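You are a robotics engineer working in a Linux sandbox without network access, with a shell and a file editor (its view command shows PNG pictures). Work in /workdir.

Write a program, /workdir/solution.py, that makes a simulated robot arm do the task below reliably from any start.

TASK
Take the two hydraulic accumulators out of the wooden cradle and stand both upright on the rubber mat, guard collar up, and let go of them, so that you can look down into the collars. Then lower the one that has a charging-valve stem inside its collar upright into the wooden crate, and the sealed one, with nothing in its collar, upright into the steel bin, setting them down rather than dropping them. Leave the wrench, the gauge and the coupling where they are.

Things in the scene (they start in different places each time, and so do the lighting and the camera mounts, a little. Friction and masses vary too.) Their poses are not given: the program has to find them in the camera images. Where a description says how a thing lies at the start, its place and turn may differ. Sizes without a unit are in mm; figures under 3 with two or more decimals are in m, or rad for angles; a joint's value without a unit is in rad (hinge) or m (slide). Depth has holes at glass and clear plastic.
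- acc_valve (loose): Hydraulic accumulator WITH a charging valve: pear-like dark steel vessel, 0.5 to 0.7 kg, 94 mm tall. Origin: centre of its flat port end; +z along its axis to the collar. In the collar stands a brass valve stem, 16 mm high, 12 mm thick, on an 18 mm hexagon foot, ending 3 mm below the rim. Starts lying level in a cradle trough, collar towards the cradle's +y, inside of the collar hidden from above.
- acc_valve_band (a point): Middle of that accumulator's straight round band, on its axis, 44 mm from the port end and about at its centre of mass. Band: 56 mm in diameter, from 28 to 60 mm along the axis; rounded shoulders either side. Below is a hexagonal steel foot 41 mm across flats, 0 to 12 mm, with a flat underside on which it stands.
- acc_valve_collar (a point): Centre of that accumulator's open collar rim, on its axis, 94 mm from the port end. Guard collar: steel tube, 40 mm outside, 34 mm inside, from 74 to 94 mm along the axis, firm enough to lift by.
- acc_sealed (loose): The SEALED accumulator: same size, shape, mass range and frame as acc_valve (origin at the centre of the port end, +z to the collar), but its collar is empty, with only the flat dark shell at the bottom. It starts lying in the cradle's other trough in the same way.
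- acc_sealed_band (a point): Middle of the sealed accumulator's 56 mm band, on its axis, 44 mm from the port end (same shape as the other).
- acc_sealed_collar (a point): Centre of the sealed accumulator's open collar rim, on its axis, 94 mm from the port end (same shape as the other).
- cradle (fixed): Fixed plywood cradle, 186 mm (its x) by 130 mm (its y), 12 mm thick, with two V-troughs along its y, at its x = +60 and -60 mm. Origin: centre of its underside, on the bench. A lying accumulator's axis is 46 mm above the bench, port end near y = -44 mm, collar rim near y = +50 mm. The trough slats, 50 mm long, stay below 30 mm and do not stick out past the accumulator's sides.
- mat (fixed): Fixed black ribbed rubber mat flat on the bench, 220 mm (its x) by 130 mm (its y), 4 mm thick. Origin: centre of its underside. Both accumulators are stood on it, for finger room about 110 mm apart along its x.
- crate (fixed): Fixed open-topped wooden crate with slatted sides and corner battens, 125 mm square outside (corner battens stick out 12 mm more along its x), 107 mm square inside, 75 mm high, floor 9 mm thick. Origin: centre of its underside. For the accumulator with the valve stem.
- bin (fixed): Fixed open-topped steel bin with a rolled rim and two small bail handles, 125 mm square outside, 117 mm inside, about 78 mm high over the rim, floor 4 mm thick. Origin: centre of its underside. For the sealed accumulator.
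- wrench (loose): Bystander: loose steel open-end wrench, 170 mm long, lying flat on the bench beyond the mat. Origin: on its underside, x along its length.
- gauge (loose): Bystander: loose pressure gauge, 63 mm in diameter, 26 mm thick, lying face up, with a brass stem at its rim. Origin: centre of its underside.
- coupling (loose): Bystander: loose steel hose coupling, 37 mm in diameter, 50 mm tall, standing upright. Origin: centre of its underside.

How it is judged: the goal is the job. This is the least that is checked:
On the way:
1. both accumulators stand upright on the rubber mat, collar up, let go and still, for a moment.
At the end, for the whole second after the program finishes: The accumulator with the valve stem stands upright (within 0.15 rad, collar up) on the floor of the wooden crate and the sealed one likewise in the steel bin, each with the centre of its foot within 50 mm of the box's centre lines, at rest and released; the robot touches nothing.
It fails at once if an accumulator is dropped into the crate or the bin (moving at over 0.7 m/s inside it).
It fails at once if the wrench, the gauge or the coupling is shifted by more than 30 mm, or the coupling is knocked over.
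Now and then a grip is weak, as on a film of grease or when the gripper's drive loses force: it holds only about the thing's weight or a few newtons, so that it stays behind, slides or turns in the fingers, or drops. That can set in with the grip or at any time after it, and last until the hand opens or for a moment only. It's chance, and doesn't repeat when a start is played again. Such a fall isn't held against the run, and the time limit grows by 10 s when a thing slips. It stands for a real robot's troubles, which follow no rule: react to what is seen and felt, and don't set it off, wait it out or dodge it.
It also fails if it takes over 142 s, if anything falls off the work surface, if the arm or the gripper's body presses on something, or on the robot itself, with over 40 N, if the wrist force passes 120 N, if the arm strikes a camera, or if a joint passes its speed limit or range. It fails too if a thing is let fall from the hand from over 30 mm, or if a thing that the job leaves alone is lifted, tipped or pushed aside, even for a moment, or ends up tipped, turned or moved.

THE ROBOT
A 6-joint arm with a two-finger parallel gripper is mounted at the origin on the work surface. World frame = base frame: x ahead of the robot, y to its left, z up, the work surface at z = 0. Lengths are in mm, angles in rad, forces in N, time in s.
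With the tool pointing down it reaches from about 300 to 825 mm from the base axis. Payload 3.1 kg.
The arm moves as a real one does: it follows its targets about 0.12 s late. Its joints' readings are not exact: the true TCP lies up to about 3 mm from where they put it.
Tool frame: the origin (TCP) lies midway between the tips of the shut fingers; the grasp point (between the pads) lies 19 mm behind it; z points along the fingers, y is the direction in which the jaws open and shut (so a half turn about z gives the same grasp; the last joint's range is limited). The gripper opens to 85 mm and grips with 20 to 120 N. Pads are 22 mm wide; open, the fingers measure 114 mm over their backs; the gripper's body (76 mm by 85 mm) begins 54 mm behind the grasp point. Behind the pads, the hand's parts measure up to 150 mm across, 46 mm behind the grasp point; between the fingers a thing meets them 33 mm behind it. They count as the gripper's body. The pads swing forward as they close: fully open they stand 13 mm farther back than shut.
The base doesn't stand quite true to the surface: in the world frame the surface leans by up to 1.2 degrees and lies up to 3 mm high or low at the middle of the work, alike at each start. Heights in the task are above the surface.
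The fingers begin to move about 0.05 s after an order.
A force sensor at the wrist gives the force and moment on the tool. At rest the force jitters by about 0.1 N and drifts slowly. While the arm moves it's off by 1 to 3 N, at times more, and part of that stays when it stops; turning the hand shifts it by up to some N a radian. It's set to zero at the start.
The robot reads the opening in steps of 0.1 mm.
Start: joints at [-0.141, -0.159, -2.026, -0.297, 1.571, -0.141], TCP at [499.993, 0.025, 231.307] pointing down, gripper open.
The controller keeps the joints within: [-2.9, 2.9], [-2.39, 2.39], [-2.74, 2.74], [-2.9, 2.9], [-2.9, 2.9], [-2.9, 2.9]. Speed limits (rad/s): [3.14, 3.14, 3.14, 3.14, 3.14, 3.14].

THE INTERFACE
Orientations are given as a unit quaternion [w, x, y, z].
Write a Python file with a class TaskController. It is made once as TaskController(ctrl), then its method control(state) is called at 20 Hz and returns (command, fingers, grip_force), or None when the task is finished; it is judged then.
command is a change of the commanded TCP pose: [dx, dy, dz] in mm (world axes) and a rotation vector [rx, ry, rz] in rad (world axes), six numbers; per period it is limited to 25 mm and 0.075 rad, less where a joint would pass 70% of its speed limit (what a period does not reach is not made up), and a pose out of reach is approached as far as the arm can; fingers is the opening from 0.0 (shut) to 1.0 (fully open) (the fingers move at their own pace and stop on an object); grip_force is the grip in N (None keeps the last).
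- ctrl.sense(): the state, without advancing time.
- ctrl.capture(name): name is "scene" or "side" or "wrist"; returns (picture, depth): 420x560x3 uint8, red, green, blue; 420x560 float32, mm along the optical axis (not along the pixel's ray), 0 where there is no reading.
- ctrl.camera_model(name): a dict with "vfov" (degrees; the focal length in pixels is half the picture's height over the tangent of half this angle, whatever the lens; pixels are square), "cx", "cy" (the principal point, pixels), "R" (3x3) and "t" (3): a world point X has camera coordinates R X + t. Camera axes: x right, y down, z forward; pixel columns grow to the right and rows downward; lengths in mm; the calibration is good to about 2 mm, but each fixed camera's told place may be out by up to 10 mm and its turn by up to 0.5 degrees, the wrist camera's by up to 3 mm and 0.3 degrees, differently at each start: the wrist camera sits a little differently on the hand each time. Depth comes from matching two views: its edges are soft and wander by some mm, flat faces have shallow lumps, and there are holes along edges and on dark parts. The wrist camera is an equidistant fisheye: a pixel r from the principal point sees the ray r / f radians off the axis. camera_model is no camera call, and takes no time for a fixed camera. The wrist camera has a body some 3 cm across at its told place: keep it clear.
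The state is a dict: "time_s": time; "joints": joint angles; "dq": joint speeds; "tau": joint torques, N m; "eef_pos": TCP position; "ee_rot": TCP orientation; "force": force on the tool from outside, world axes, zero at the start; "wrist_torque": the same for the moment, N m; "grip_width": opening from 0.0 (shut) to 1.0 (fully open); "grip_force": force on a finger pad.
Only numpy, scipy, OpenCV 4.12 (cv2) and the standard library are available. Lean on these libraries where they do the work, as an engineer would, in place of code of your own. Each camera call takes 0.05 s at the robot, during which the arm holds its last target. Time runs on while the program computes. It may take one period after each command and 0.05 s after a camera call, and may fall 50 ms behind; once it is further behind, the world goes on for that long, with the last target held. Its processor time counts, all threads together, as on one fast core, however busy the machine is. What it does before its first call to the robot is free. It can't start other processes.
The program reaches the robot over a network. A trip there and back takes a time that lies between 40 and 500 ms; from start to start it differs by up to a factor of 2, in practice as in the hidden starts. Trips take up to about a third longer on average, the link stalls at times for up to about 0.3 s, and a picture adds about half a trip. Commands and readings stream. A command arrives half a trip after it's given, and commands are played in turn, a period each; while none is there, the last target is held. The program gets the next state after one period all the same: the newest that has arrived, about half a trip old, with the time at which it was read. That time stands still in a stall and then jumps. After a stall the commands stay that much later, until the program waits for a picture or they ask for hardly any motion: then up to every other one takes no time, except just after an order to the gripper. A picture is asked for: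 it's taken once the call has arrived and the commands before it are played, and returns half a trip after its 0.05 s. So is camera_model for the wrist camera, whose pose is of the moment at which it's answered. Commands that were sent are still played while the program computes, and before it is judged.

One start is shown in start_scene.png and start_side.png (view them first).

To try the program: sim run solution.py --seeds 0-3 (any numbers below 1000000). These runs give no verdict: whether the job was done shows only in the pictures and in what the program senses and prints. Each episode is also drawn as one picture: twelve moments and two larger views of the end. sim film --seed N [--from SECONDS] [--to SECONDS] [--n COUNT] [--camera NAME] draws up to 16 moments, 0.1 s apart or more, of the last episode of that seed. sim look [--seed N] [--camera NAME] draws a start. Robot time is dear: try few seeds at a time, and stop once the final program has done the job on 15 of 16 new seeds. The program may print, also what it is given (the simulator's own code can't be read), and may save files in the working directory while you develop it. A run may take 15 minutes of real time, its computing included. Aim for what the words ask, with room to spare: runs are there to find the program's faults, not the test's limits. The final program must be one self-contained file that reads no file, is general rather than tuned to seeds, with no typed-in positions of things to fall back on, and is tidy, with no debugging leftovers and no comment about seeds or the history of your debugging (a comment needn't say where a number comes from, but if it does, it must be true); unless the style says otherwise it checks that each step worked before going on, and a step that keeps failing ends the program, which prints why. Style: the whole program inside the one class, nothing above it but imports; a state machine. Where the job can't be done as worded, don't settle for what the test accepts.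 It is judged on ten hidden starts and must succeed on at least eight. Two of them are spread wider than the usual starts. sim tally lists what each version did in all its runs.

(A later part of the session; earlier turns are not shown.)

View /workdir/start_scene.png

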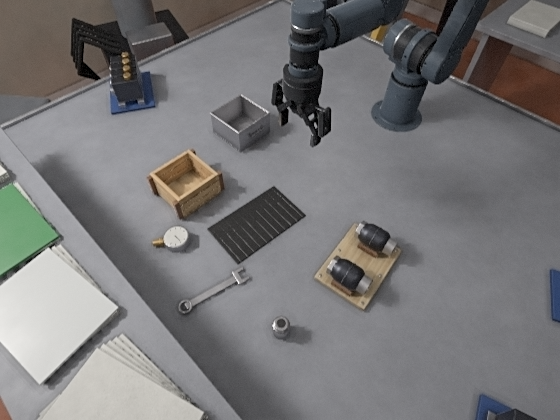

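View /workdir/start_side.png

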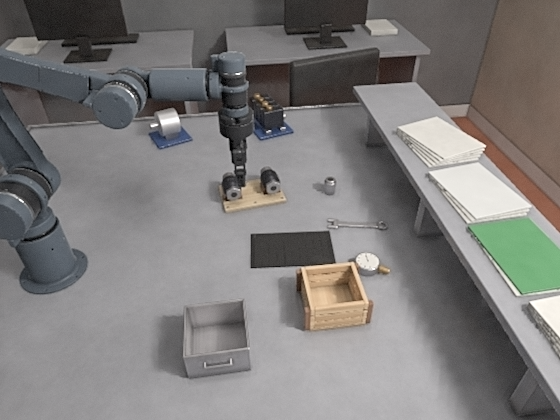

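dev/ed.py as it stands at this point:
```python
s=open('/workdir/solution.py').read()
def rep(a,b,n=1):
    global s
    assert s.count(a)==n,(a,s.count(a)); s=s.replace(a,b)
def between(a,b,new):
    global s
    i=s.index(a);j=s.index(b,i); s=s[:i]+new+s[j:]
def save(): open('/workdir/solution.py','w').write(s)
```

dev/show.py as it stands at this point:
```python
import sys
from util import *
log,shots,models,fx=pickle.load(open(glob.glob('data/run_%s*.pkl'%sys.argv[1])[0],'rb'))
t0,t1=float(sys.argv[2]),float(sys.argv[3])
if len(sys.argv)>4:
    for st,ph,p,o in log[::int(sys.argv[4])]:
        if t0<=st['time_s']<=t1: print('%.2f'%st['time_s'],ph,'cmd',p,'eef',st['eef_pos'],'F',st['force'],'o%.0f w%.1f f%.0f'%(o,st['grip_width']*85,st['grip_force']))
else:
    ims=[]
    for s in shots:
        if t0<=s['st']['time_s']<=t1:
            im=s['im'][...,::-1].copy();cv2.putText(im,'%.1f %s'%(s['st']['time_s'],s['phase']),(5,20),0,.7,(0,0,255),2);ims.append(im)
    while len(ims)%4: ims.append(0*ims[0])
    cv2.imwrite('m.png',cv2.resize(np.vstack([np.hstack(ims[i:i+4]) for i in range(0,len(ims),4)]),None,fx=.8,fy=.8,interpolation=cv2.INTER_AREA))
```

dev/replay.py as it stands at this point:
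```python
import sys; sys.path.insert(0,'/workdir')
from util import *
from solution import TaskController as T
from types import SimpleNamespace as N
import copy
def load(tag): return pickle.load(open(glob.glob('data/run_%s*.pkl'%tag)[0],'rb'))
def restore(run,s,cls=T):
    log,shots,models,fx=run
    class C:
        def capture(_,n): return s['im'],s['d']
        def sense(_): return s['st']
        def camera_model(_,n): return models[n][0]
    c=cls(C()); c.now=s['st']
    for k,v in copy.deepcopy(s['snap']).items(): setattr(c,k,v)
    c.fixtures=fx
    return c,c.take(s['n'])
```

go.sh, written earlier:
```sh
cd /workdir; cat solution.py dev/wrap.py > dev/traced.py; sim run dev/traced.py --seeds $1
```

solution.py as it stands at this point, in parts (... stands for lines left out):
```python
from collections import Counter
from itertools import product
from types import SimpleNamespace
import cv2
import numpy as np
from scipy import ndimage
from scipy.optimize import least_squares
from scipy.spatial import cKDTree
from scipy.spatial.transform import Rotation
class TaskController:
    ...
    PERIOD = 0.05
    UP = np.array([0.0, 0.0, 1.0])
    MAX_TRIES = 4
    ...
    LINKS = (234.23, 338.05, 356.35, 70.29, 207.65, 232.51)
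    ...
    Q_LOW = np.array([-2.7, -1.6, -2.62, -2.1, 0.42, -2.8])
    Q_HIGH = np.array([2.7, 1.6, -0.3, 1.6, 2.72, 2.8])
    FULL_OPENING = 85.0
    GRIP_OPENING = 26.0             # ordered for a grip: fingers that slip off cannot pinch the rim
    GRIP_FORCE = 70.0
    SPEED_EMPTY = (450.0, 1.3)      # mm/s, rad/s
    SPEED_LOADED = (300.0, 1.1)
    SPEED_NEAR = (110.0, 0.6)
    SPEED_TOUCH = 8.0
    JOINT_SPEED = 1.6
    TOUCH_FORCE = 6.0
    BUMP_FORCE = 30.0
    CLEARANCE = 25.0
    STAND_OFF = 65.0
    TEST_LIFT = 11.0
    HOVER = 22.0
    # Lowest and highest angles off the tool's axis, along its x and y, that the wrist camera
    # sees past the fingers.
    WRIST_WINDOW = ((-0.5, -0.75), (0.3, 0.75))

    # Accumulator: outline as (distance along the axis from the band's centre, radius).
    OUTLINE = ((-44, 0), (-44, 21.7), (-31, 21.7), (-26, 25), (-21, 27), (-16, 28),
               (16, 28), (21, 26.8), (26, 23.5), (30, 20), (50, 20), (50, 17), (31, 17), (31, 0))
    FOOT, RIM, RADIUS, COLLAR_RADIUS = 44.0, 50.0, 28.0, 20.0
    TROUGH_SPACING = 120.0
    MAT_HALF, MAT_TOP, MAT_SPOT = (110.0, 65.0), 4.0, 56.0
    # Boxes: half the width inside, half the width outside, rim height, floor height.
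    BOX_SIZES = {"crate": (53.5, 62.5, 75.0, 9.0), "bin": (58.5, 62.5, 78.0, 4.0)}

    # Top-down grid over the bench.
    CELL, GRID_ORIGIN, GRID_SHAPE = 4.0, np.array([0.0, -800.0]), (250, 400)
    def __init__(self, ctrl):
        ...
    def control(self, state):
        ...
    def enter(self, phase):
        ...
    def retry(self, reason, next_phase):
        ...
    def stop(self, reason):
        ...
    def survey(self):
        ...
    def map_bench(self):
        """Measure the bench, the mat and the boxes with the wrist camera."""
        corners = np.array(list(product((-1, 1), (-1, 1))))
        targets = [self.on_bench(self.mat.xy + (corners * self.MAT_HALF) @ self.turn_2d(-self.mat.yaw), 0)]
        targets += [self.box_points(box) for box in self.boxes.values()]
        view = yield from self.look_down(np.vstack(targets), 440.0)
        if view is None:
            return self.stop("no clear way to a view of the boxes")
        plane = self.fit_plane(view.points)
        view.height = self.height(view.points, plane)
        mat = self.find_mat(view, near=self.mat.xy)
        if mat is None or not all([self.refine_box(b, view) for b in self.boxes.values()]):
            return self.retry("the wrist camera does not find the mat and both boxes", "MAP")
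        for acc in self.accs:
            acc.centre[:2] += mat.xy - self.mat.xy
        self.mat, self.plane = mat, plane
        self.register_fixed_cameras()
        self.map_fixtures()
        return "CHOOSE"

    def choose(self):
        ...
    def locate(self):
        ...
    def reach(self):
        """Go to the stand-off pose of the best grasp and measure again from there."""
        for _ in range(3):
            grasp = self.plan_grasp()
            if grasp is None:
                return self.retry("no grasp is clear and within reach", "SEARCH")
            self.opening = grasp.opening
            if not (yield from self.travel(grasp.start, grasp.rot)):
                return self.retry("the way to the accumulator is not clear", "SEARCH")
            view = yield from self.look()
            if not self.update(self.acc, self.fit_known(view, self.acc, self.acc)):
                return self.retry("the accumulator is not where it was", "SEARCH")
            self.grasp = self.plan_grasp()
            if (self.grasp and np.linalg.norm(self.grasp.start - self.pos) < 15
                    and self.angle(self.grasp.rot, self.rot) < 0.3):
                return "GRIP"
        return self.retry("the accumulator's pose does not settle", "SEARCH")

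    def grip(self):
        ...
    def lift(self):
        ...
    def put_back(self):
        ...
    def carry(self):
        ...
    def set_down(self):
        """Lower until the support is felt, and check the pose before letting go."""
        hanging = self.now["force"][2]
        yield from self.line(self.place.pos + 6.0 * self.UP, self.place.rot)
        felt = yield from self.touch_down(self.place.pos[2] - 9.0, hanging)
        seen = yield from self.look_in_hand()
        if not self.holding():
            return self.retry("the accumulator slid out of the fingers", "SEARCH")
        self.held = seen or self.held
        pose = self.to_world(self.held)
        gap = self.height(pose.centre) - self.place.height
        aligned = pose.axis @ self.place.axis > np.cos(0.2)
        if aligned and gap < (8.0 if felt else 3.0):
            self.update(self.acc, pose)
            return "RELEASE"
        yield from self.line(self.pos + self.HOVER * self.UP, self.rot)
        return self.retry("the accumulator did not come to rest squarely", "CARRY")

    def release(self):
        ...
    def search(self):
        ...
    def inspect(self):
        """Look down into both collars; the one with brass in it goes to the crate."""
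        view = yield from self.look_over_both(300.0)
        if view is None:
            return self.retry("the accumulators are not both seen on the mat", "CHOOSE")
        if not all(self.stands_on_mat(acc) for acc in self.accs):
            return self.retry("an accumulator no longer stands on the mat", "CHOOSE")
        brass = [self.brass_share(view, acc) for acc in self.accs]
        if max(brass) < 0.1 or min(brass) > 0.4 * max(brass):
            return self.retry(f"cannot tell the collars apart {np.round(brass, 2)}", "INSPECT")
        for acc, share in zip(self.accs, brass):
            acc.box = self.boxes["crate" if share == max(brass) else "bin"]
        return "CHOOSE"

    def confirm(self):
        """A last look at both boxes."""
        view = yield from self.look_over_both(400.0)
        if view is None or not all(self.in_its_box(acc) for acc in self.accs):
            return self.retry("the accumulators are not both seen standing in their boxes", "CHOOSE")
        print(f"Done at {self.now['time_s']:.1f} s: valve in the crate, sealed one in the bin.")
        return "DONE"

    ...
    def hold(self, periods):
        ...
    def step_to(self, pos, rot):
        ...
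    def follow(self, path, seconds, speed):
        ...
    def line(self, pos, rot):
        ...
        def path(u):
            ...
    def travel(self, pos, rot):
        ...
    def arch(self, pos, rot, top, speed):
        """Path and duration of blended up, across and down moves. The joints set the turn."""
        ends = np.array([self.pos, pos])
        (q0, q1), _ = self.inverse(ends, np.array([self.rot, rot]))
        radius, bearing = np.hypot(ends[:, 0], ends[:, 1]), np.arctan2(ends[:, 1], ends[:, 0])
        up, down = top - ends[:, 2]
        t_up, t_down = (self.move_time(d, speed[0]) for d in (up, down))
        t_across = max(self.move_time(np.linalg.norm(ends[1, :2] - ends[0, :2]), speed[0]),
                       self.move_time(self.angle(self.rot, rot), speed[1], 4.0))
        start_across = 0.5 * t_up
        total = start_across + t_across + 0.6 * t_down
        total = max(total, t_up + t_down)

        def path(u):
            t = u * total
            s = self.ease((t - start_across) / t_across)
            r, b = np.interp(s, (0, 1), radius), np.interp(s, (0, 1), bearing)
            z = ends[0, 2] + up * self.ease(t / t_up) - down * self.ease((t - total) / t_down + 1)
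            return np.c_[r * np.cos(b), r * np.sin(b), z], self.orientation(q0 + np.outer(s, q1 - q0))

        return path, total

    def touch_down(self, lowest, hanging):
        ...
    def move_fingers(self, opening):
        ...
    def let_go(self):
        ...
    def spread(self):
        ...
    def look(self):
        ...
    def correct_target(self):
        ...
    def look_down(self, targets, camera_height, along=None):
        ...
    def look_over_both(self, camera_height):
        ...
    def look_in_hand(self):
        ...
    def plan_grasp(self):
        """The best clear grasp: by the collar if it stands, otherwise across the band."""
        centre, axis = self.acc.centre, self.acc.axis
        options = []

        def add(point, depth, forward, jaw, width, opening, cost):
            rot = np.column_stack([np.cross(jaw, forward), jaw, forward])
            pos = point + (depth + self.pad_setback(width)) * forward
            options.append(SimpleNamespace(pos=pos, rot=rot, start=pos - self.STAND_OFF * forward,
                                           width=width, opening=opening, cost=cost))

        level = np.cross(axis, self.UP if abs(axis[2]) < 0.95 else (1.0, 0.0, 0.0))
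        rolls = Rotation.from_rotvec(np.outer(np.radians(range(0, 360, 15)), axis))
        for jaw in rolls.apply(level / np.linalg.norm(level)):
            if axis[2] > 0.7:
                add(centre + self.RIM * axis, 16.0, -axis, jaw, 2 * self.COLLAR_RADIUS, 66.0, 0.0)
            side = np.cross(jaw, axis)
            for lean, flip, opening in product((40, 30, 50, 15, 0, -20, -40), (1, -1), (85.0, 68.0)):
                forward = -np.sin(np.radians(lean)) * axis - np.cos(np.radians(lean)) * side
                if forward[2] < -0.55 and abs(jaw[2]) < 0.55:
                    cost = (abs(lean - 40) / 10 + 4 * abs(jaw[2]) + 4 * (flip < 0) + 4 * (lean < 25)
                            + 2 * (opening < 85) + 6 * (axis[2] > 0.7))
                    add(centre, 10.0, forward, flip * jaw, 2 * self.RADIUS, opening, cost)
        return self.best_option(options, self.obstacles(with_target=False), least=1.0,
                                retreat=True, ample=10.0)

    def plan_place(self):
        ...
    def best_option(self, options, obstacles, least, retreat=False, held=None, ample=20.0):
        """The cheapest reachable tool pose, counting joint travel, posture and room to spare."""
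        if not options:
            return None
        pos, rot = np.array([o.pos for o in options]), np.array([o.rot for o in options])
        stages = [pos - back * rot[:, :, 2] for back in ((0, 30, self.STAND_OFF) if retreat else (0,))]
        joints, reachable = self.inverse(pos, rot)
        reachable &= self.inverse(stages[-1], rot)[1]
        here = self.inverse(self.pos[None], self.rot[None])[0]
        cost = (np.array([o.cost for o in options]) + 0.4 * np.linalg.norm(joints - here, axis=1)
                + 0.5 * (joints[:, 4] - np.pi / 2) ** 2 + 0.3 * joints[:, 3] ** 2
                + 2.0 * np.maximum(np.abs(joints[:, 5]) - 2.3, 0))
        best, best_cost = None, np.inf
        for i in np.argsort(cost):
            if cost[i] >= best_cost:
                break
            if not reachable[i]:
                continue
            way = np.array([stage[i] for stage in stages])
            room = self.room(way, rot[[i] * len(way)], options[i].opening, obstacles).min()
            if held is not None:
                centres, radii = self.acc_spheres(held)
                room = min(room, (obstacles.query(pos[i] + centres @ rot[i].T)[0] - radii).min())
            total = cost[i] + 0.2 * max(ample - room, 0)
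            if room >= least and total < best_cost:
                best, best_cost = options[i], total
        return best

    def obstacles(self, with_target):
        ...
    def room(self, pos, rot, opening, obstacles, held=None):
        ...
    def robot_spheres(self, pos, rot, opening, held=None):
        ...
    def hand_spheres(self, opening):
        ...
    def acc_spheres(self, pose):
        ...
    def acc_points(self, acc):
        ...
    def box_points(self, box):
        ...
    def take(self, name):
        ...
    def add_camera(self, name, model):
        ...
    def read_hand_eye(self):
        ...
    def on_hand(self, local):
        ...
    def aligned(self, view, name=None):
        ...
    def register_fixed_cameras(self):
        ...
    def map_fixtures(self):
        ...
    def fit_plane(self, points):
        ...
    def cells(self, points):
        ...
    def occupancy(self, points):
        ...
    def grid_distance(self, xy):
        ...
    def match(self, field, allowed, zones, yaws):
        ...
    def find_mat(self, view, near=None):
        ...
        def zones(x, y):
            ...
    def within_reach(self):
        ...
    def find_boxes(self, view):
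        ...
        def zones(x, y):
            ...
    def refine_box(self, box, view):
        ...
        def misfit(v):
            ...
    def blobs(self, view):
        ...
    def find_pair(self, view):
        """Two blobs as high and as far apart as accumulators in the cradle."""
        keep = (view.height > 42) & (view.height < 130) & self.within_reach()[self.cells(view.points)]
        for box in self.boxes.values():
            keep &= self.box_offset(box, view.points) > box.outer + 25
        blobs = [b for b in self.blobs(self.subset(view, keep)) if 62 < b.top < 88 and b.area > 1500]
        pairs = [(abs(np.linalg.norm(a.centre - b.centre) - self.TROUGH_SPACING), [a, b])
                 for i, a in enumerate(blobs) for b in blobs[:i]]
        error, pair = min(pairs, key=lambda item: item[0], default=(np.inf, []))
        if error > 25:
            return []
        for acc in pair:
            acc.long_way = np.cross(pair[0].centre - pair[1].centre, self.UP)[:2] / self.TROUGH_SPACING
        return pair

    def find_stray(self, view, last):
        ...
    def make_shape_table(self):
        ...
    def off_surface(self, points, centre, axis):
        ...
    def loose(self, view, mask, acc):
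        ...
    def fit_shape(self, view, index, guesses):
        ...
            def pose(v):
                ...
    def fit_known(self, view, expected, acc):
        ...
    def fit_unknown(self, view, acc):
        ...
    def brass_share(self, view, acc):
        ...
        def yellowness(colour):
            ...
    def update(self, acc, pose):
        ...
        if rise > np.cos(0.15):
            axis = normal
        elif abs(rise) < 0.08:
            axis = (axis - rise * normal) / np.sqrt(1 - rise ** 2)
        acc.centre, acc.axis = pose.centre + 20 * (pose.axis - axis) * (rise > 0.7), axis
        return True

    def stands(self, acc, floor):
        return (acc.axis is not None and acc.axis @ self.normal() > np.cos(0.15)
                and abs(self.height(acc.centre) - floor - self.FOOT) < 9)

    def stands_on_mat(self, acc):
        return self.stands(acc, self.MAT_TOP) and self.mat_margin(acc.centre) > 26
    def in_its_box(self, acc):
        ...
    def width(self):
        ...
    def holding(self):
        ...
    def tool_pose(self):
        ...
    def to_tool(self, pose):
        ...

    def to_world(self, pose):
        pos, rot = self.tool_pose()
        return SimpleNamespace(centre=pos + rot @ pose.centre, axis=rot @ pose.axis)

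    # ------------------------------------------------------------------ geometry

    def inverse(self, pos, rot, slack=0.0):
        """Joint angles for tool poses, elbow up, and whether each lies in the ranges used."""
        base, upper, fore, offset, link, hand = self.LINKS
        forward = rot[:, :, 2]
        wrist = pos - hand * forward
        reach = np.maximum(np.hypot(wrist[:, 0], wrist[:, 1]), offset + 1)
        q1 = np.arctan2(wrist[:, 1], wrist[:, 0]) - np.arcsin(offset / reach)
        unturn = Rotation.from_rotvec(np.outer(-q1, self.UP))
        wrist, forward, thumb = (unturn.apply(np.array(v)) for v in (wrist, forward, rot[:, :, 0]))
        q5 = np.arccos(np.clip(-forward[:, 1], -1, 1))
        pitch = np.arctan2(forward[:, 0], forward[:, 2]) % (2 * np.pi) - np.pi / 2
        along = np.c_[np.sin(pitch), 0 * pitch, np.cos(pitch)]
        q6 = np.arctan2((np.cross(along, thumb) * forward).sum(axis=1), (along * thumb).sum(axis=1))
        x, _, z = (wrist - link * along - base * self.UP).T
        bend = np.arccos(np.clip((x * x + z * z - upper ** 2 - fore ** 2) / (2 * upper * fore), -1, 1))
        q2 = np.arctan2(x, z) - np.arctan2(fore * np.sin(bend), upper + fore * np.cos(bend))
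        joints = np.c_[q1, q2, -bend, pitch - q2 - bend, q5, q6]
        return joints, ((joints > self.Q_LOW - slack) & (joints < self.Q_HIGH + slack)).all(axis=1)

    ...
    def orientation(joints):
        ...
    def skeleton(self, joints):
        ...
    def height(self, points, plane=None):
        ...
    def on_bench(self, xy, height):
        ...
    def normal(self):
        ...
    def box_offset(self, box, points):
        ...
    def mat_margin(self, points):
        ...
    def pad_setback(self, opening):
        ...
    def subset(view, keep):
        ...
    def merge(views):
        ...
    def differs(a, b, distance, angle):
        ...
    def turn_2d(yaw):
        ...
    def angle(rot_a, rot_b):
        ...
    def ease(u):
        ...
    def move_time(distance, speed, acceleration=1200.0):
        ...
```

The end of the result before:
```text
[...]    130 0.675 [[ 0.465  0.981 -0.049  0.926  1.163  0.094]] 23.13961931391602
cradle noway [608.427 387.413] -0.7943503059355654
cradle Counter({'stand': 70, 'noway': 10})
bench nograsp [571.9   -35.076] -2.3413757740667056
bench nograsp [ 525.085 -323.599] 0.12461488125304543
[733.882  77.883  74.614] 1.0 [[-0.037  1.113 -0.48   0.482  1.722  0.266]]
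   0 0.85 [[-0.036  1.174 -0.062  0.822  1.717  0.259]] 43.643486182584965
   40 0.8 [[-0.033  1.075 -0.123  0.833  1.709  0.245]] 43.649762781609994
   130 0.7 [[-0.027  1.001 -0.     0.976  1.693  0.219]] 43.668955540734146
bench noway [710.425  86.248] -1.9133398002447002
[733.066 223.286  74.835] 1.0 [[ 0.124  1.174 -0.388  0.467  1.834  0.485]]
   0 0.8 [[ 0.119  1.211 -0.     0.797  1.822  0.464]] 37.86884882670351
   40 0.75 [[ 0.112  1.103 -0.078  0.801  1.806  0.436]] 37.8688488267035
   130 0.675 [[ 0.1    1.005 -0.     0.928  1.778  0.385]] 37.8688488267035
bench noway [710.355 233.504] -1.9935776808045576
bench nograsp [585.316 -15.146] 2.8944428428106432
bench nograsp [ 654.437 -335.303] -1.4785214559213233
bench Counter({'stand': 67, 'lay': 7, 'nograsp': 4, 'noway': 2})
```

```bash
cd /workdir/dev; python3 - <<'E'
from ed import *
rep('''            return np.c_[r * np.cos(b), r * np.sin(b), z], self.orientation(q0 + np.outer(s, q1 - q0))
''','''            turns = self.orientation(q0 + np.outer(s, q1 - q0))
            joints, _ = self.inverse(np.c_[r * np.cos(b), r * np.sin(b), z], turns, least_bend=bend)
            return self.skeleton(joints)[:, -1] + self.LINKS[5] * turns[:, :, 2], turns
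''')
rep('''        total = start_across + t_across + 0.6 * t_down
        total = max(total, t_up + t_down)
''','''        total = max(start_across + t_across + 0.6 * t_down, t_up + t_down)
        bend = min(0.7, -q0[2], -q1[2])
''')
rep('''        """Path and duration of blended up, across and down moves. The joints set the turn."""''',
'''        """Path and duration of blended up, across and down moves.

        The hand turns as it would in a joint move, and is drawn in where the arm would stretch.
        """''')
rep("def inverse(self, pos, rot, slack=0.0):","def inverse(self, pos, rot, slack=0.0, least_bend=0.0):")
rep('''        bend = np.arccos(np.clip((x * x + z * z - upper ** 2 - fore ** 2) / (2 * upper * fore), -1, 1))
''','''        cos_bend = (x * x + z * z - upper ** 2 - fore ** 2) / (2 * upper * fore)
        bend = np.arccos(np.clip(cos_bend, -1, np.cos(least_bend)))
''')
rep('''                + 2.0 * np.maximum(np.abs(joints[:, 5]) - 2.3, 0))
''','''                + 2.0 * np.maximum(np.abs(joints[:, 5]) - 2.3, 0)
                + 3.0 * np.maximum(joints[:, 2] + 0.9, 0))
''')
between("            side = np.cross(jaw, axis)","        return self.best_option(options, self.obstacles(with_target=False), least=1.0",'''            for lean, flip in product((40, 30, 50, 15, 0, -20, -40), (1, -1)):
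                forward = Rotation.from_rotvec(np.radians(lean) * -jaw).apply(np.cross(axis, jaw))
                if forward[2] > -0.55 or abs(jaw[2]) > 0.55:
                    continue
                cost = (abs(lean - 40) / 10 + 4 * abs(jaw[2]) + 4 * (flip < 0) + 4 * (lean < 25)
                        + 6 * (axis[2] > 0.7))
                add(centre, 10.0, forward, flip * jaw, 2 * self.RADIUS, self.FULL_OPENING, cost)
                add(centre, 10.0, forward, flip * jaw, 2 * self.RADIUS, 68.0, cost + 2)
                if lean >= 0:
                    add(centre + (self.RIM - 7) * axis, 9.0, forward, flip * jaw,
                        2 * self.COLLAR_RADIUS, 54.0, cost + 6)
''')
rep('"""The best clear grasp: by the collar if it stands, otherwise across the band."""','''"""The best clear grasp: from above by the collar if it stands, otherwise across the band.

        Narrower grasps, and other leans of the hand, serve where a fall has left little room.
        """''')
rep('''                return self.retry("the accumulator is not where it was", "SEARCH")
''','''                return self.retry("the accumulator is not where it was", "SEARCH")
            if self.acc.box and self.stands_on_mat(self.acc):
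                self.assign_boxes(self.acc, self.brass_share(view, self.acc) > self.BRASS_SHARE)
''')
between("        if max(brass) < 0.1","    def confirm",'''        if not min(brass) < self.BRASS_SHARE < max(brass):
            return self.retry(f"cannot tell the collars apart {np.round(brass, 2)}", "INSPECT")
        self.assign_boxes(self.accs[0], brass[0] > brass[1])
        return "CHOOSE"

''')
rep('''    def stands(self''','''    def assign_boxes(self, acc, has_valve):
        """Settle which box each accumulator belongs in, from what is in the collar of one."""
        for each in self.accs:
            each.box = self.boxes["crate" if (each is acc) == has_valve else "bin"]

    def stands(self''')
rep('''    TROUGH_SPACING''','''    BRASS_SHARE = 0.15              # of the collar's middle, above which it holds a valve stem
    TROUGH_SPACING''')
save()
E
cd ..; python3 -c "
import numpy as np
from scipy.spatial.transform import Rotation
axis=np.array([0,1.,0]);jaw=np.array([1.,0,0]);l=np.radians(40)
print(Rotation.from_rotvec(l*-jaw).apply(np.cross(axis,jaw)), -np.sin(l)*axis-np.cos(l)*np.cross(jaw,axis))"; OMP_NUM_THREADS=1 python3 dev/mc.py
```

```text
[ 0.         -0.64278761 -0.76604444] [-0.         -0.64278761 -0.76604444]
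cradle Counter({'stand': 80})
bench nograsp [ 525.085 -323.599] 0.12461488125304543
bench Counter({'stand': 73, 'lay': 6, 'nograsp': 1})
crate Counter({'nograsp': 67, 'lay': 11, 'stand': 2})
bin Counter({'nograsp': 78, 'lay': 2})
[np.float64(0.6772673733804476), np.float64(0.0)]
[np.float64(0.0), np.float64(0.5474537037037037)]
[np.float64(0.0), np.float64(0.7439678284182306)]
[np.float64(0.0), np.float64(0.6334134615384616)]
```

```bash
cd /workdir; sh dev/go.sh 6-13 | grep -v drawn; grep -h sync data/run_006*.txt
```

```text
seed 6: ran (95.45 s, 3.42 s of it while the program computed)
  peaks (forces smoothed over 0.04 s; joint_speed as a share of its limit): {'wrist_N': 52.97, 'joint_speed': 0.31}
  printed:
    35.4 s, LIFT: the accumulator slipped on lifting; going on with PUT_BACK
    brass 0.00
    brass 0.43
    brass 0.00
    brass 0.60
    Done at 93.7 s: valve in the crate, sealed one in the bin.
    /workdir/data/run_009_604 peak (41.1, 'RELEASE', 23.4083)
seed 7: ran (76.49 s, 3.01 s of it while the program computed)
  peaks (forces smoothed over 0.04 s; joint_speed as a share of its limit): {'wrist_N': 36.77, 'joint_speed': 0.33}
  printed:
    brass 0.00
    brass 0.48
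    brass 0.00
    brass 0.67
    Done at 74.8 s: valve in the crate, sealed one in the bin.
    /workdir/data/run_006_536 peak (36.6, 'RELEASE', 37.85)
seed 8: ran (82.05 s, 2.97 s of it while the program computed)
  peaks (forces smoothed over 0.04 s; joint_speed as a share of its limit): {'wrist_N': 51.19, 'joint_speed': 0.31}
  printed:
    brass 0.58
    brass 0.00
    brass 0.63
    brass 0.00
    Done at 80.4 s: valve in the crate, sealed one in the bin.
    /workdir/data/run_007_472 peak (37.7, 'SET_DOWN', 41.0333)
seed 9: ran (82.73 s, 3.55 s of it while the program computed)
  peaks (forces smoothed over 0.04 s; joint_speed as a share of its limit): {'wrist_N': 25.15, 'joint_speed': 0.31}
  printed:
    brass 0.31
    brass 0.00
    brass 0.46
    47.5 s, LIFT: the accumulator slipped on lifting; going on with PUT_BACK
    brass 0.47
    brass 0.00
    Done at 81.1 s: valve in the crate, sealed one in the bin.
    /workdir/data/run_008_628 peak (27.5, 'SET_DOWN', 20.075)
seed 10: ran (73.38 s, 2.96 s of it while the program computed)
  peaks (forces smoothed over 0.04 s; joint_speed as a share of its limit): {'wrist_N': 26.07, 'joint_speed': 0.35}
  printed:
    brass 0.00
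    brass 0.60
    brass 0.00
    brass 0.63
    Done at 71.7 s: valve in the crate, sealed one in the bin.
    /workdir/data/run_010_556 peak (27.2, 'SET_DOWN', 36.9583)
seed 11: ran (95.87 s, 3.26 s of it while the program computed)
  peaks (forces smoothed over 0.04 s; joint_speed as a share of its limit): {'wrist_N': 26.87, 'joint_speed': 0.4}
  printed:
    brass 0.46
    brass 0.00
    brass 0.58
    brass 0.00
    73.1 s, LIFT: the accumulator slipped on lifting; going on with PUT_BACK
    brass 0.00
    Done at 94.2 s: valve in the crate, sealed one in the bin.
    /workdir/data/run_013_500 peak (25.3, 'SET_DOWN', 23.6333)
seed 12: ran (82.88 s, 2.98 s of it while the program computed)
  peaks (forces smoothed over 0.04 s; joint_speed as a share of its limit): {'wrist_N': 58.54, 'joint_speed': 0.36}
  printed:
    brass 0.00
    brass 0.58
    brass 0.00
    brass 0.68
    Done at 81.2 s: valve in the crate, sealed one in the bin.
    /workdir/data/run_011_520 peak (54.0, 'RELEASE', 22.4917)
seed 13: ran (79.15 s, 3.08 s of it while the program computed)
  peaks (forces smoothed over 0.04 s; joint_speed as a share of its limit): {'wrist_N': 36.03, 'joint_speed': 0.34}
  printed:
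    brass 0.00
    brass 0.52
    brass 0.00
    brass 0.63
    Done at 77.5 s: valve in the crate, sealed one in the bin.
    /workdir/data/run_012_660 peak (32.7, 'RELEASE', 22.425)
8 run
   sync [ 3.27 -2.64  5.  ] 0.006
   sync [0.7  2.24 1.13] 0.018
   sync [ 0.53 -0.52 -0.07] 0.005
   sync [ 0.04 -0.32 -0.39] 0.002
   sync [ 0.33 -0.3   0.24] 0.004
   sync [-0.08 -0.18 -0.36] 0.002
   sync [ 0.54 -0.65  0.78] 0.008
   sync [ 0.1  -0.22  0.15] 0.005
   sync [-0.17 -0.05 -0.66] 0.002
   sync [ 0.28 -0.38  1.11] 0.003
   sync [ 0.06  0.28 -0.56] 0.002
   sync [-0.    0.02  0.  ] 0.004
```

```bash
cd /workdir; grep -h -A1 -B3 "PUT_BACK" data/run_00[89]*.txt data/run_013*.txt | grep -v "fit n"; for i in 007 009 011; do grep -h "touch\|RELEASE" data/run_$i*.txt; done; python3 dev/show.py 011 18.5 23.5 2;  python3 - <<'E'
import cv2,glob,numpy as np
ims=[cv2.imread(glob.glob(f'pics/film_*_{s}.png')[-1])[675:] for s in range(6,14)]
cv2.imwrite('m.png',cv2.resize(np.vstack([np.hstack(ims[i:i+2]) for i in range(0,8,2)]),None,fx=.75,fy=.75,interpolation=cv2.INTER_AREA))
E
```

View /workdir/m.png

```text
   inhand (array([ 0.31,  1.93, 40.6 ]), array([-0.  ,  0.01, -1.  ])) exp [ 1.66  1.04 31.06] [-0.01 -0.   -1.  ]
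47.5 PUT_BACK w38.9 f14 [-1.23 -0.24 -1.16] cpu 2.6
   touch False after 10.8
--
   inhand (array([ 5.3 ,  1.52, -9.36]), array([ 0.77,  0.01, -0.64])) exp [ -0.27   0.73 -16.02] [ 0.76  0.   -0.64]
35.4 PUT_BACK w54.7 f21 [-6.61 -3.24  0.31] cpu 1.9
   touch False after 10.8
--
   inhand (array([ 0.04,  2.59, 38.74]), array([-0.01, -0.01, -1.  ])) exp [-0.46  0.82 31.99] [ 0. -0. -1.]
73.1 PUT_BACK w36.2 f69 [-1.55  0.09 -2.46] cpu 2.9
   touch True after 0.4
   touch True after 7.4
23.6 RELEASE w54.0 f75 [5.19 0.06 1.95] cpu 1.7
   touch True after 6.1
41.8 RELEASE w53.8 f76 [4.59 0.33 1.96] cpu 2.1
   touch True after 5.3
59.4 RELEASE w37.2 f72 [ 3.08 -1.84  7.74] cpu 2.6
   touch True after 8.1
75.3 RELEASE w37.1 f73 [ 3.14 -2.11 10.24] cpu 3.1
   touch True after 5.8
24.2 RELEASE w54.0 f76 [-11.24  -0.28  18.57] cpu 1.6
   touch False after 10.8
   touch True after 6.4
52.5 RELEASE w53.8 f75 [-0.39 -0.5   6.45] cpu 2.4
   touch True after 6.5
72.2 RELEASE w37.4 f72 [ 2.01 -1.74  8.21] cpu 3.0
   touch True after 6.4
88.3 RELEASE w37.4 f72 [ 2.35 -1.36  9.53] cpu 3.5
   touch True after 8.6
23.2 RELEASE w53.8 f78 [ 4.71 -2.24  2.02] cpu 1.6
   touch True after 8.2
43.5 RELEASE w53.8 f78 [-8.83  4.19 17.15] cpu 2.0
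   touch True after 9.1
61.0 RELEASE w36.8 f74 [ 2.94 -1.34 11.26] cpu 2.6
   touch True after 7.4
76.2 RELEASE w36.9 f73 [ 2.82 -1.95  8.2 ] cpu 3.0
18.52 CARRY cmd [469.71    5.564  76.275] eef [481.13   30.712  90.697] F [-0.009  0.356 -6.347] o26 w53.8 f77
18.61 CARRY cmd [469.71    5.564  69.492] eef [478.587  21.769  90.563] F [-0.714 -1.511 -6.321] o26 w53.8 f77
18.74 CARRY cmd [469.71    5.564  68.501] eef [475.05   10.81   90.467] F [-0.948 -0.328 -6.405] o26 w53.8 f77
18.84 CARRY cmd [469.71    5.564  68.501] eef [472.947   4.755  90.402] F [ 0.17   0.231 -6.463] o26 w53.8 f77
18.95 CARRY cmd [469.71    5.564  68.501] eef [471.875   1.747  90.29 ] F [ 0.383  0.054 -6.126] o26 w53.8 f77
19.04 SET_DOWN cmd [469.71    5.564  68.019] eef [470.845   1.513  87.959] F [-1.774 -0.173 -6.728] o26 w53.8 f77
19.88 SET_DOWN cmd [469.71    5.564  64.501] eef [469.9     5.117  68.375] F [-0.131  0.002 -6.726] o26 w53.8 f77
20.02 SET_DOWN cmd [469.71    5.564  59.112] eef [469.881   5.234  68.333] F [-0.062  0.073 -6.739] o26 w53.8 f77
20.11 SET_DOWN cmd [469.71    5.564  54.373] eef [469.877   5.271  68.322] F [-0.165  0.107 -6.671] o26 w53.8 f77
20.21 SET_DOWN cmd [469.71    5.564  52.501] eef [469.88    5.275  68.323] F [-0.041  0.005 -6.734] o26 w53.8 f77
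20.30 SET_DOWN cmd [469.71    5.564  51.701] eef [469.872   5.29   68.314] F [-0.125  0.024 -6.618] o26 w53.8 f77
20.40 SET_DOWN cmd [469.71    5.564  50.901] eef [470.178   5.148  67.882] F [ 0.07  -0.086 -5.912] o26 w53.8 f77
20.51 SET_DOWN cmd [469.71    5.564  50.101] eef [470.001   5.242  64.348] F [ 0.259  0.55  -6.092] o26 w53.8 f77
20.61 SET_DOWN cmd [469.71    5.564  49.301] eef [469.776   5.349  59.199] F [ 0.003 -0.243 -6.869] o26 w53.8 f77
20.71 SET_DOWN cmd [469.71    5.564  48.501] eef [469.553   5.46   54.546] F [-0.241 -0.099 -7.337] o26 w53.8 f77
20.78 SET_DOWN cmd [469.71    5.564  47.701] eef [469.548   5.471  52.692] F [-0.101 -0.126 -7.065] o26 w53.8 f77
20.88 SET_DOWN cmd [469.71    5.564  46.901] eef [469.866   5.302  51.781] F [-0.207  0.011 -6.724] o26 w53.8 f77
21.02 SET_DOWN cmd [469.71    5.564  46.101] eef [469.915   5.282  50.744] F [-0.08   0.341 -6.77 ] o26 w53.8 f77
21.12 SET_DOWN cmd [469.71    5.564  45.301] eef [469.906   5.287  49.942] F [-0.264  0.187 -6.564] o26 w53.8 f77
21.20 SET_DOWN cmd [469.71    5.564  44.501] eef [469.892   5.291  49.262] F [-0.178  0.072 -6.638] o26 w53.8 f77
21.29 SET_DOWN cmd [469.71    5.564  43.701] eef [469.879   5.296  48.516] F [-0.259  0.    -6.674] o26 w53.8 f77
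21.39 SET_DOWN cmd [469.71    5.564  42.901] eef [469.872   5.301  47.706] F [-0.197  0.357 -6.507] o26 w53.8 f77
21.48 SET_DOWN cmd [469.71    5.564  42.101] eef [469.869   5.303  47.033] F [ 0.078  0.114 -6.575] o26 w53.8 f77
21.57 SET_DOWN cmd [469.71    5.564  41.301] eef [469.86    5.308  46.222] F [-0.322 -0.241 -6.754] o26 w53.8 f77
21.67 SET_DOWN cmd [469.71    5.564  40.501] eef [469.86    5.304  45.488] F [-0.136 -0.289 -6.475] o26 w53.8 f77
21.77 SET_DOWN cmd [469.71    5.564  39.701] eef [469.858   5.308  44.685] F [-0.304 -0.076 -6.733] o26 w53.8 f77
21.84 SET_DOWN cmd [469.71    5.564  38.901] eef [469.821   5.318  44.13 ] F [-0.211 -0.125 -6.693] o26 w53.8 f77
21.94 SET_DOWN cmd [469.71    5.564  38.101] eef [469.934   5.363  43.941] F [-2.086  0.358 -2.609] o26 w53.8 f77
22.05 SET_DOWN cmd [469.71    5.564  41.983] eef [470.284   5.483  43.852] F [-9.063 -0.118  7.853] o26 w53.8 f78
22.15 SET_DOWN cmd [469.71    5.564  43.923] eef [470.404   5.525  43.749] F [-18.573  -0.617  21.305] o26 w53.8 f79
22.32 SET_DOWN cmd [469.71    5.564  43.923] eef [471.169   5.53   43.657] F [-24.475  -0.054  31.85 ] o26 w53.8 f79
22.39 SET_DOWN cmd [469.71    5.564  43.923] eef [471.504   5.529  43.615] F [-28.221   0.322  37.824] o26 w53.8 f80
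22.49 RELEASE cmd [469.71    5.564  43.923] eef [472.011   5.559  43.566] F [-31.39   -0.51   43.942] o84 w53.8 f80
23.34 RELEASE cmd [469.71    5.564  43.923] eef [471.824   5.859  43.986] F [ 4.851 -2.41   1.986] o84 w53.8 f78
23.45 RELEASE cmd [469.71    5.564  43.923] eef [471.819   5.861  43.984] F [ 4.892 -2.31   1.96 ] o84 w53.8 f78
```

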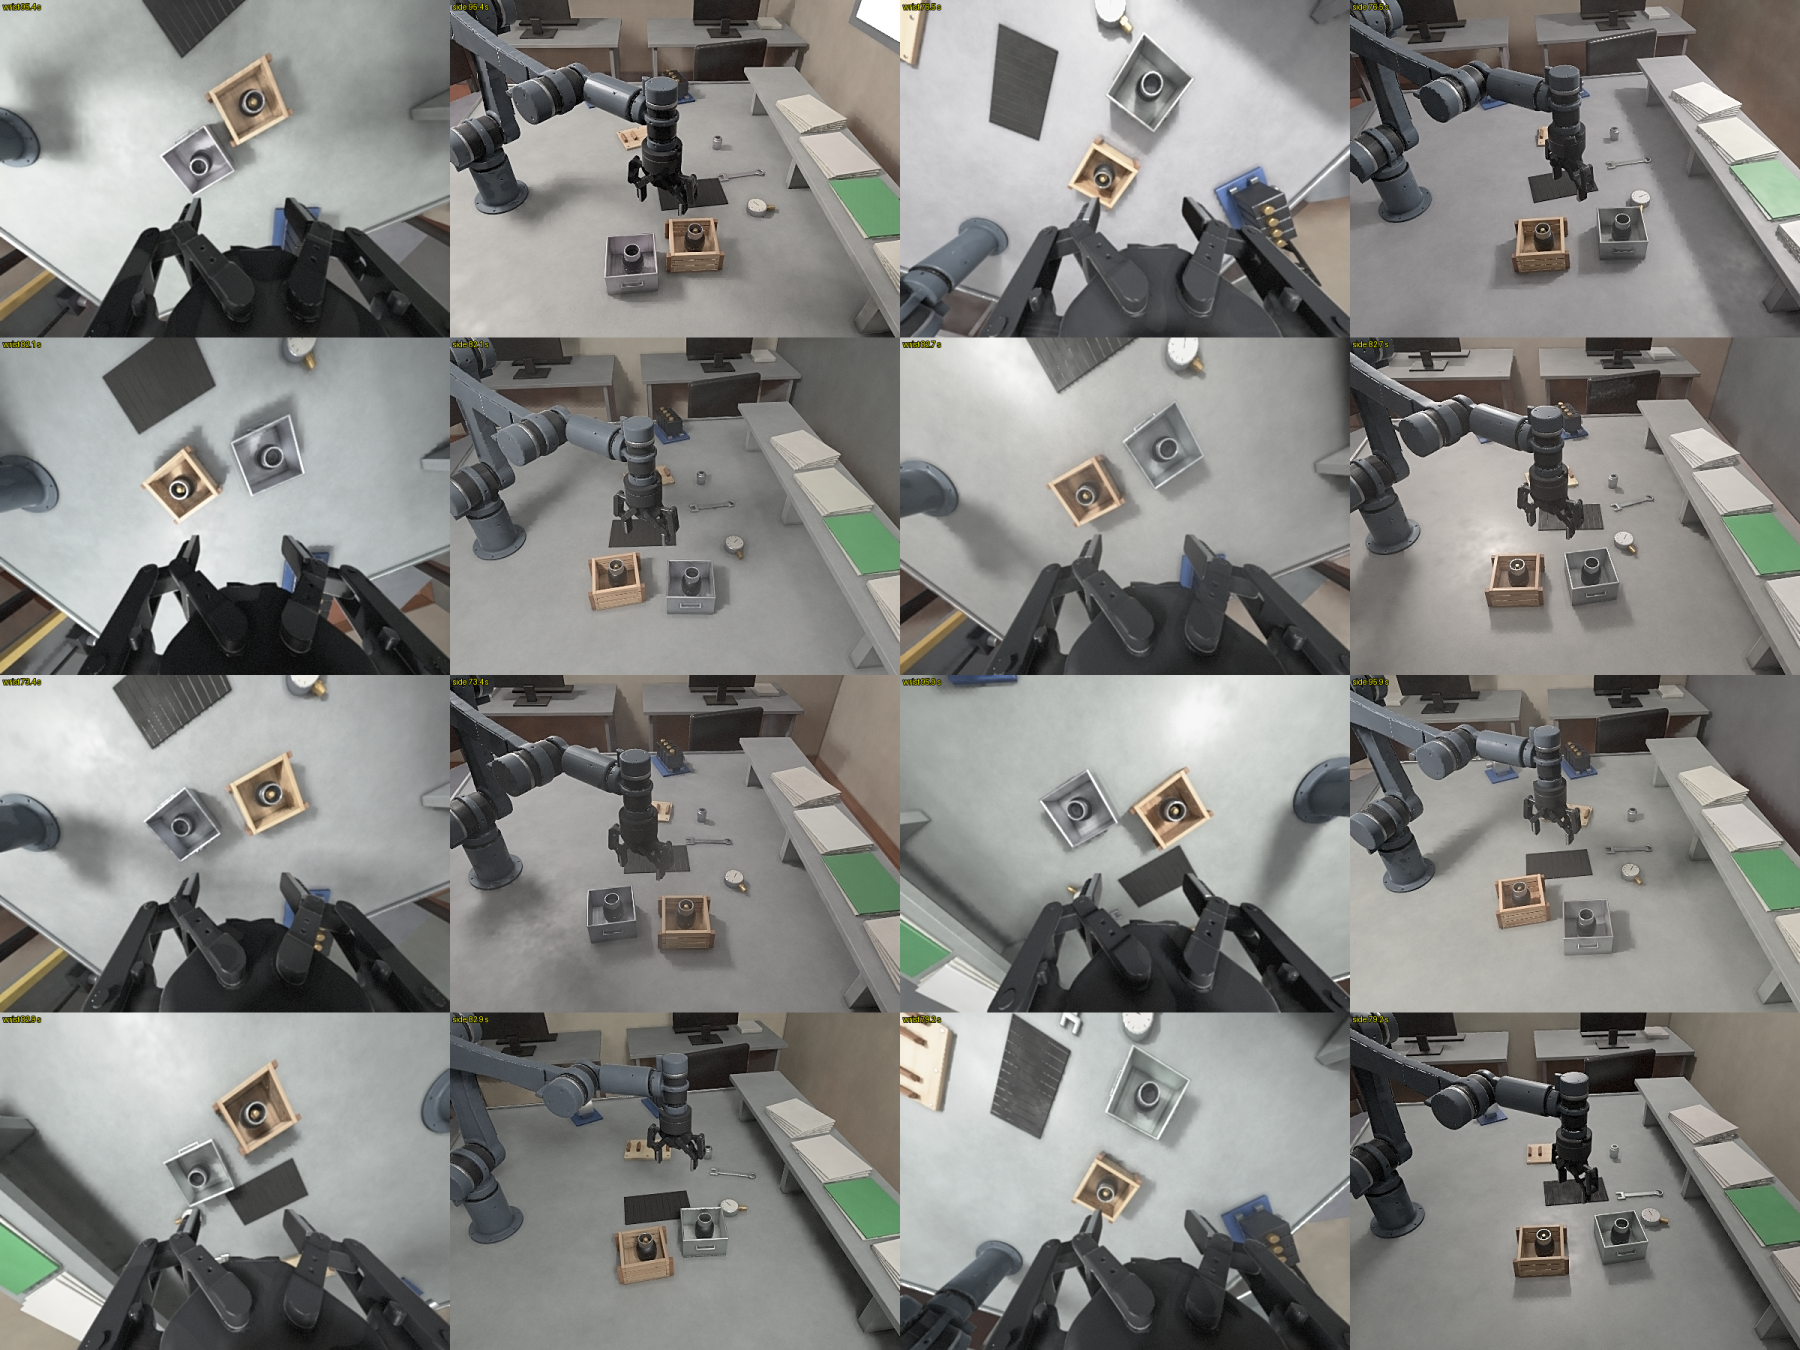

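```bash
cd /workdir/dev; python3 - <<'E'
from ed import *
rep("SPEED_TOUCH = 8.0","SPEED_TOUCH = 5.0")
rep("TOUCH_FORCE = 6.0","TOUCH_FORCE = 4.5")
rep("gap < (8.0 if felt else 3.0)","gap < (6.0 if felt else 3.0)")
rep('''            return self.stop("no clear way to a view of the boxes")''','''            return self.retry("no clear way to a view of the boxes", "MAP")''')
save()
E
cd ..; cat > dev/t3.py <<'E'
from replay import *
from scipy.spatial.transform import Rotation as Ro
run=load('011')
for s in [s for s in run[1] if s['phase']=='CARRY']:
    c,v=restore(run,s);true=c.held;o=[]
    def look(): 
        return v
        yield
    c.look=look
    for ang,sh in((0,0),(15,0),(-30,5),(45,0),(-60,10),(90,0),(180,0),(0,12),(0,25),(0,-25)):
        R=Ro.from_euler('y',ang,degrees=True);p=np.array([0,0,-15.])
        c.held=N(centre=p+R.apply(true.centre-p)+[0,0,sh],axis=R.apply(true.axis))
        try: next(c.look_in_hand())
        except StopIteration as e: r=e.value
        o.append(r and (round(float(np.linalg.norm(r.centre-true.centre)),1),round(float(np.arccos(min(1,r.axis@true.axis))),2)))
    print(o)
E
OMP_NUM_THREADS=1 python3 dev/t3.py
cat > dev/inj.py <<'E'
_T=TaskController
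class TaskController(_T):
    ncarry=0; tick=0
    def enter(s,p):
        if p=='CARRY' and s.phase=='LIFT': s.ncarry+=1; s.tick=0
        super().enter(p)
    def control(s,st):
        o=super().control(st); s.tick+=1
        if o and s.ncarry==WHICH and WHEN<=s.tick<WHEN+5:
            if s.tick==WHEN: s.w0=s.width(); print('test harness opens the hand at',st['time_s'],s.pos)
            return o[0],(s.w0+4.5)/85,o[2]
        return o
E
i=0; for c in "1 24 20" "2 48 21" "3 17 22" "4 30 23"; do set -- $c; (cat solution.py dev/wrap.py; echo "WHICH,WHEN=$1,$2"; cat dev/inj.py) > dev/drop_test$1.py; sim run dev/drop_test$1.py --seeds $3 | grep -v brass; done
```

```text
[(1.3, 0.01), (1.3, 0.01), (1.3, 0.01), (1.2, 0.01), (1.4, 0.01), (1.2, 0.01), (1.2, 0.01), (1.2, 0.01), (1.2, 0.01), (1.2, 0.01)]
[(1.4, 0.0), (1.3, 0.0), (1.3, 0.01), (1.3, 0.0), (1.3, 0.0), (1.3, 0.0), (1.3, 0.0), (1.3, 0.0), (1.3, 0.0), (1.3, 0.0)]
[(1.0, 0.01), (1.0, 0.01), (1.1, 0.01), (1.0, 0.01), (1.0, 0.01), (1.0, 0.01), (1.0, 0.01), (1.0, 0.01), (1.0, 0.01), (1.0, 0.01)]
[(0.5, 0.01), (0.7, 0.02), (0.7, 0.02), (0.7, 0.02), (0.7, 0.02), (0.7, 0.02), (0.7, 0.02), (0.7, 0.02), (0.7, 0.02), (0.7, 0.02)]
seed 20: ran (92.58 s, 3.1 s of it while the program computed)
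  peaks (forces smoothed over 0.04 s; joint_speed as a share of its limit): {'wrist_N': 30.13, 'joint_speed': 0.5}
  printed:
    test harness opens the hand at 17.1667 [454.49 176.45  82.26]
    18.7 s, CARRY: the accumulator fell from the hand; going on with SEARCH
    Done at 91.0 s: valve in the crate, sealed one in the bin.
    /workdir/data/run_014_392 peak (30.8, 'SET_DOWN', 55.4833)
seed 20 drawn, picture: /workdir/pics/film_15_20.png
1 run
seed 21: ran (103.39 s, 3.51 s of it while the program computed)
  peaks (forces smoothed over 0.04 s; joint_speed as a share of its limit): {'wrist_N': 24.89, 'joint_speed': 0.38}
  printed:
    test harness opens the hand at 35.8 [452.7  104.49 103.38]
    37.6 s, CARRY: the accumulator fell from the hand; going on with SEARCH
    Done at 101.8 s: valve in the crate, sealed one in the bin.
    /workdir/data/run_015_576 peak (25.1, 'RELEASE', 23.475)
seed 21 drawn, picture: /workdir/pics/film_16_21.png
1 run
seed 22: stopped at 150.87 s: the program stopped with an error, or used up its computing time (150.87 s, 4.71 s of it while the program computed)
  peaks (forces smoothed over 0.04 s; joint_speed as a share of its limit): {'wrist_N': 26.88, 'joint_speed': 0.39}
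  printed:
    Traceback (most recent call last):
      File "/workdir/dev/drop_test3.py", line 1214, in control
        o=super().control(st); s.tick+=1
      File "/workdir/dev/drop_test3.py", line 1204, in control
        pickle.dump((s.log,s.rec.shots,s.rec.models,s.fixtures),open(tag+'.pkl','wb')); print(tag, 'peak', max((round(float(np.linalg.norm(l[0]['force'])),1),l[1],l[0]['time_s']) for l in s.log))
        ~~~~~~~~~~~^^^^^^^^^^^^^^^^^^^^^^^^^^^^^^^^^^^^^^^^^^^^^^^^^^^^^^^^^^^^^^^^^^^
    OSError: [Errno 27] File too large
    15.0 s, LIFT: the accumulator slipped on lifting; going on with PUT_BACK
    24.9 s, LIFT: the accumulator slipped on lifting; going on with PUT_BACK
    test harness opens the hand at 72.2417 [558.53  -4.89 198.63]
    74.1 s, CARRY: the accumulator fell from the hand; going on with SEARCH
    100.3 s, RELEASE: the accumulator does not stand in its place yet; going on with CHOOSE
    Done at 150.7 s: valve in the crate, sealed one in the bin.
seed 22 drawn, picture: /workdir/pics/film_17_22.png
1 run
seed 23: ran (100.73 s, 4.54 s of it while the program computed)
  peaks (forces smoothed over 0.04 s; joint_speed as a share of its limit): {'wrist_N': 19.59, 'joint_speed': 0.48}
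  printed:
    50.8 s, LIFT: the accumulator slipped on lifting; going on with PUT_BACK
    73.1 s, LIFT: the accumulator slipped on lifting; going on with PUT_BACK
    test harness opens the hand at 82.3833 [ 494.33 -229.28  200.69]
    83.9 s, CARRY: the accumulator fell from the hand; going on with SEARCH
    89.0 s, REACH: no grasp is clear and within reach; going on with SEARCH
    92.3 s, REACH: no grasp is clear and within reach; going on with SEARCH
    95.7 s, REACH: no grasp is clear and within reach; going on with SEARCH
    Stopped in REACH: no grasp is clear and within reach (4 failures of this step)
    /workdir/data/run_017_564 peak (18.2, 'RELEASE', 40.925)
seed 23 drawn, picture: /workdir/pics/film_18_23.png
1 run
```

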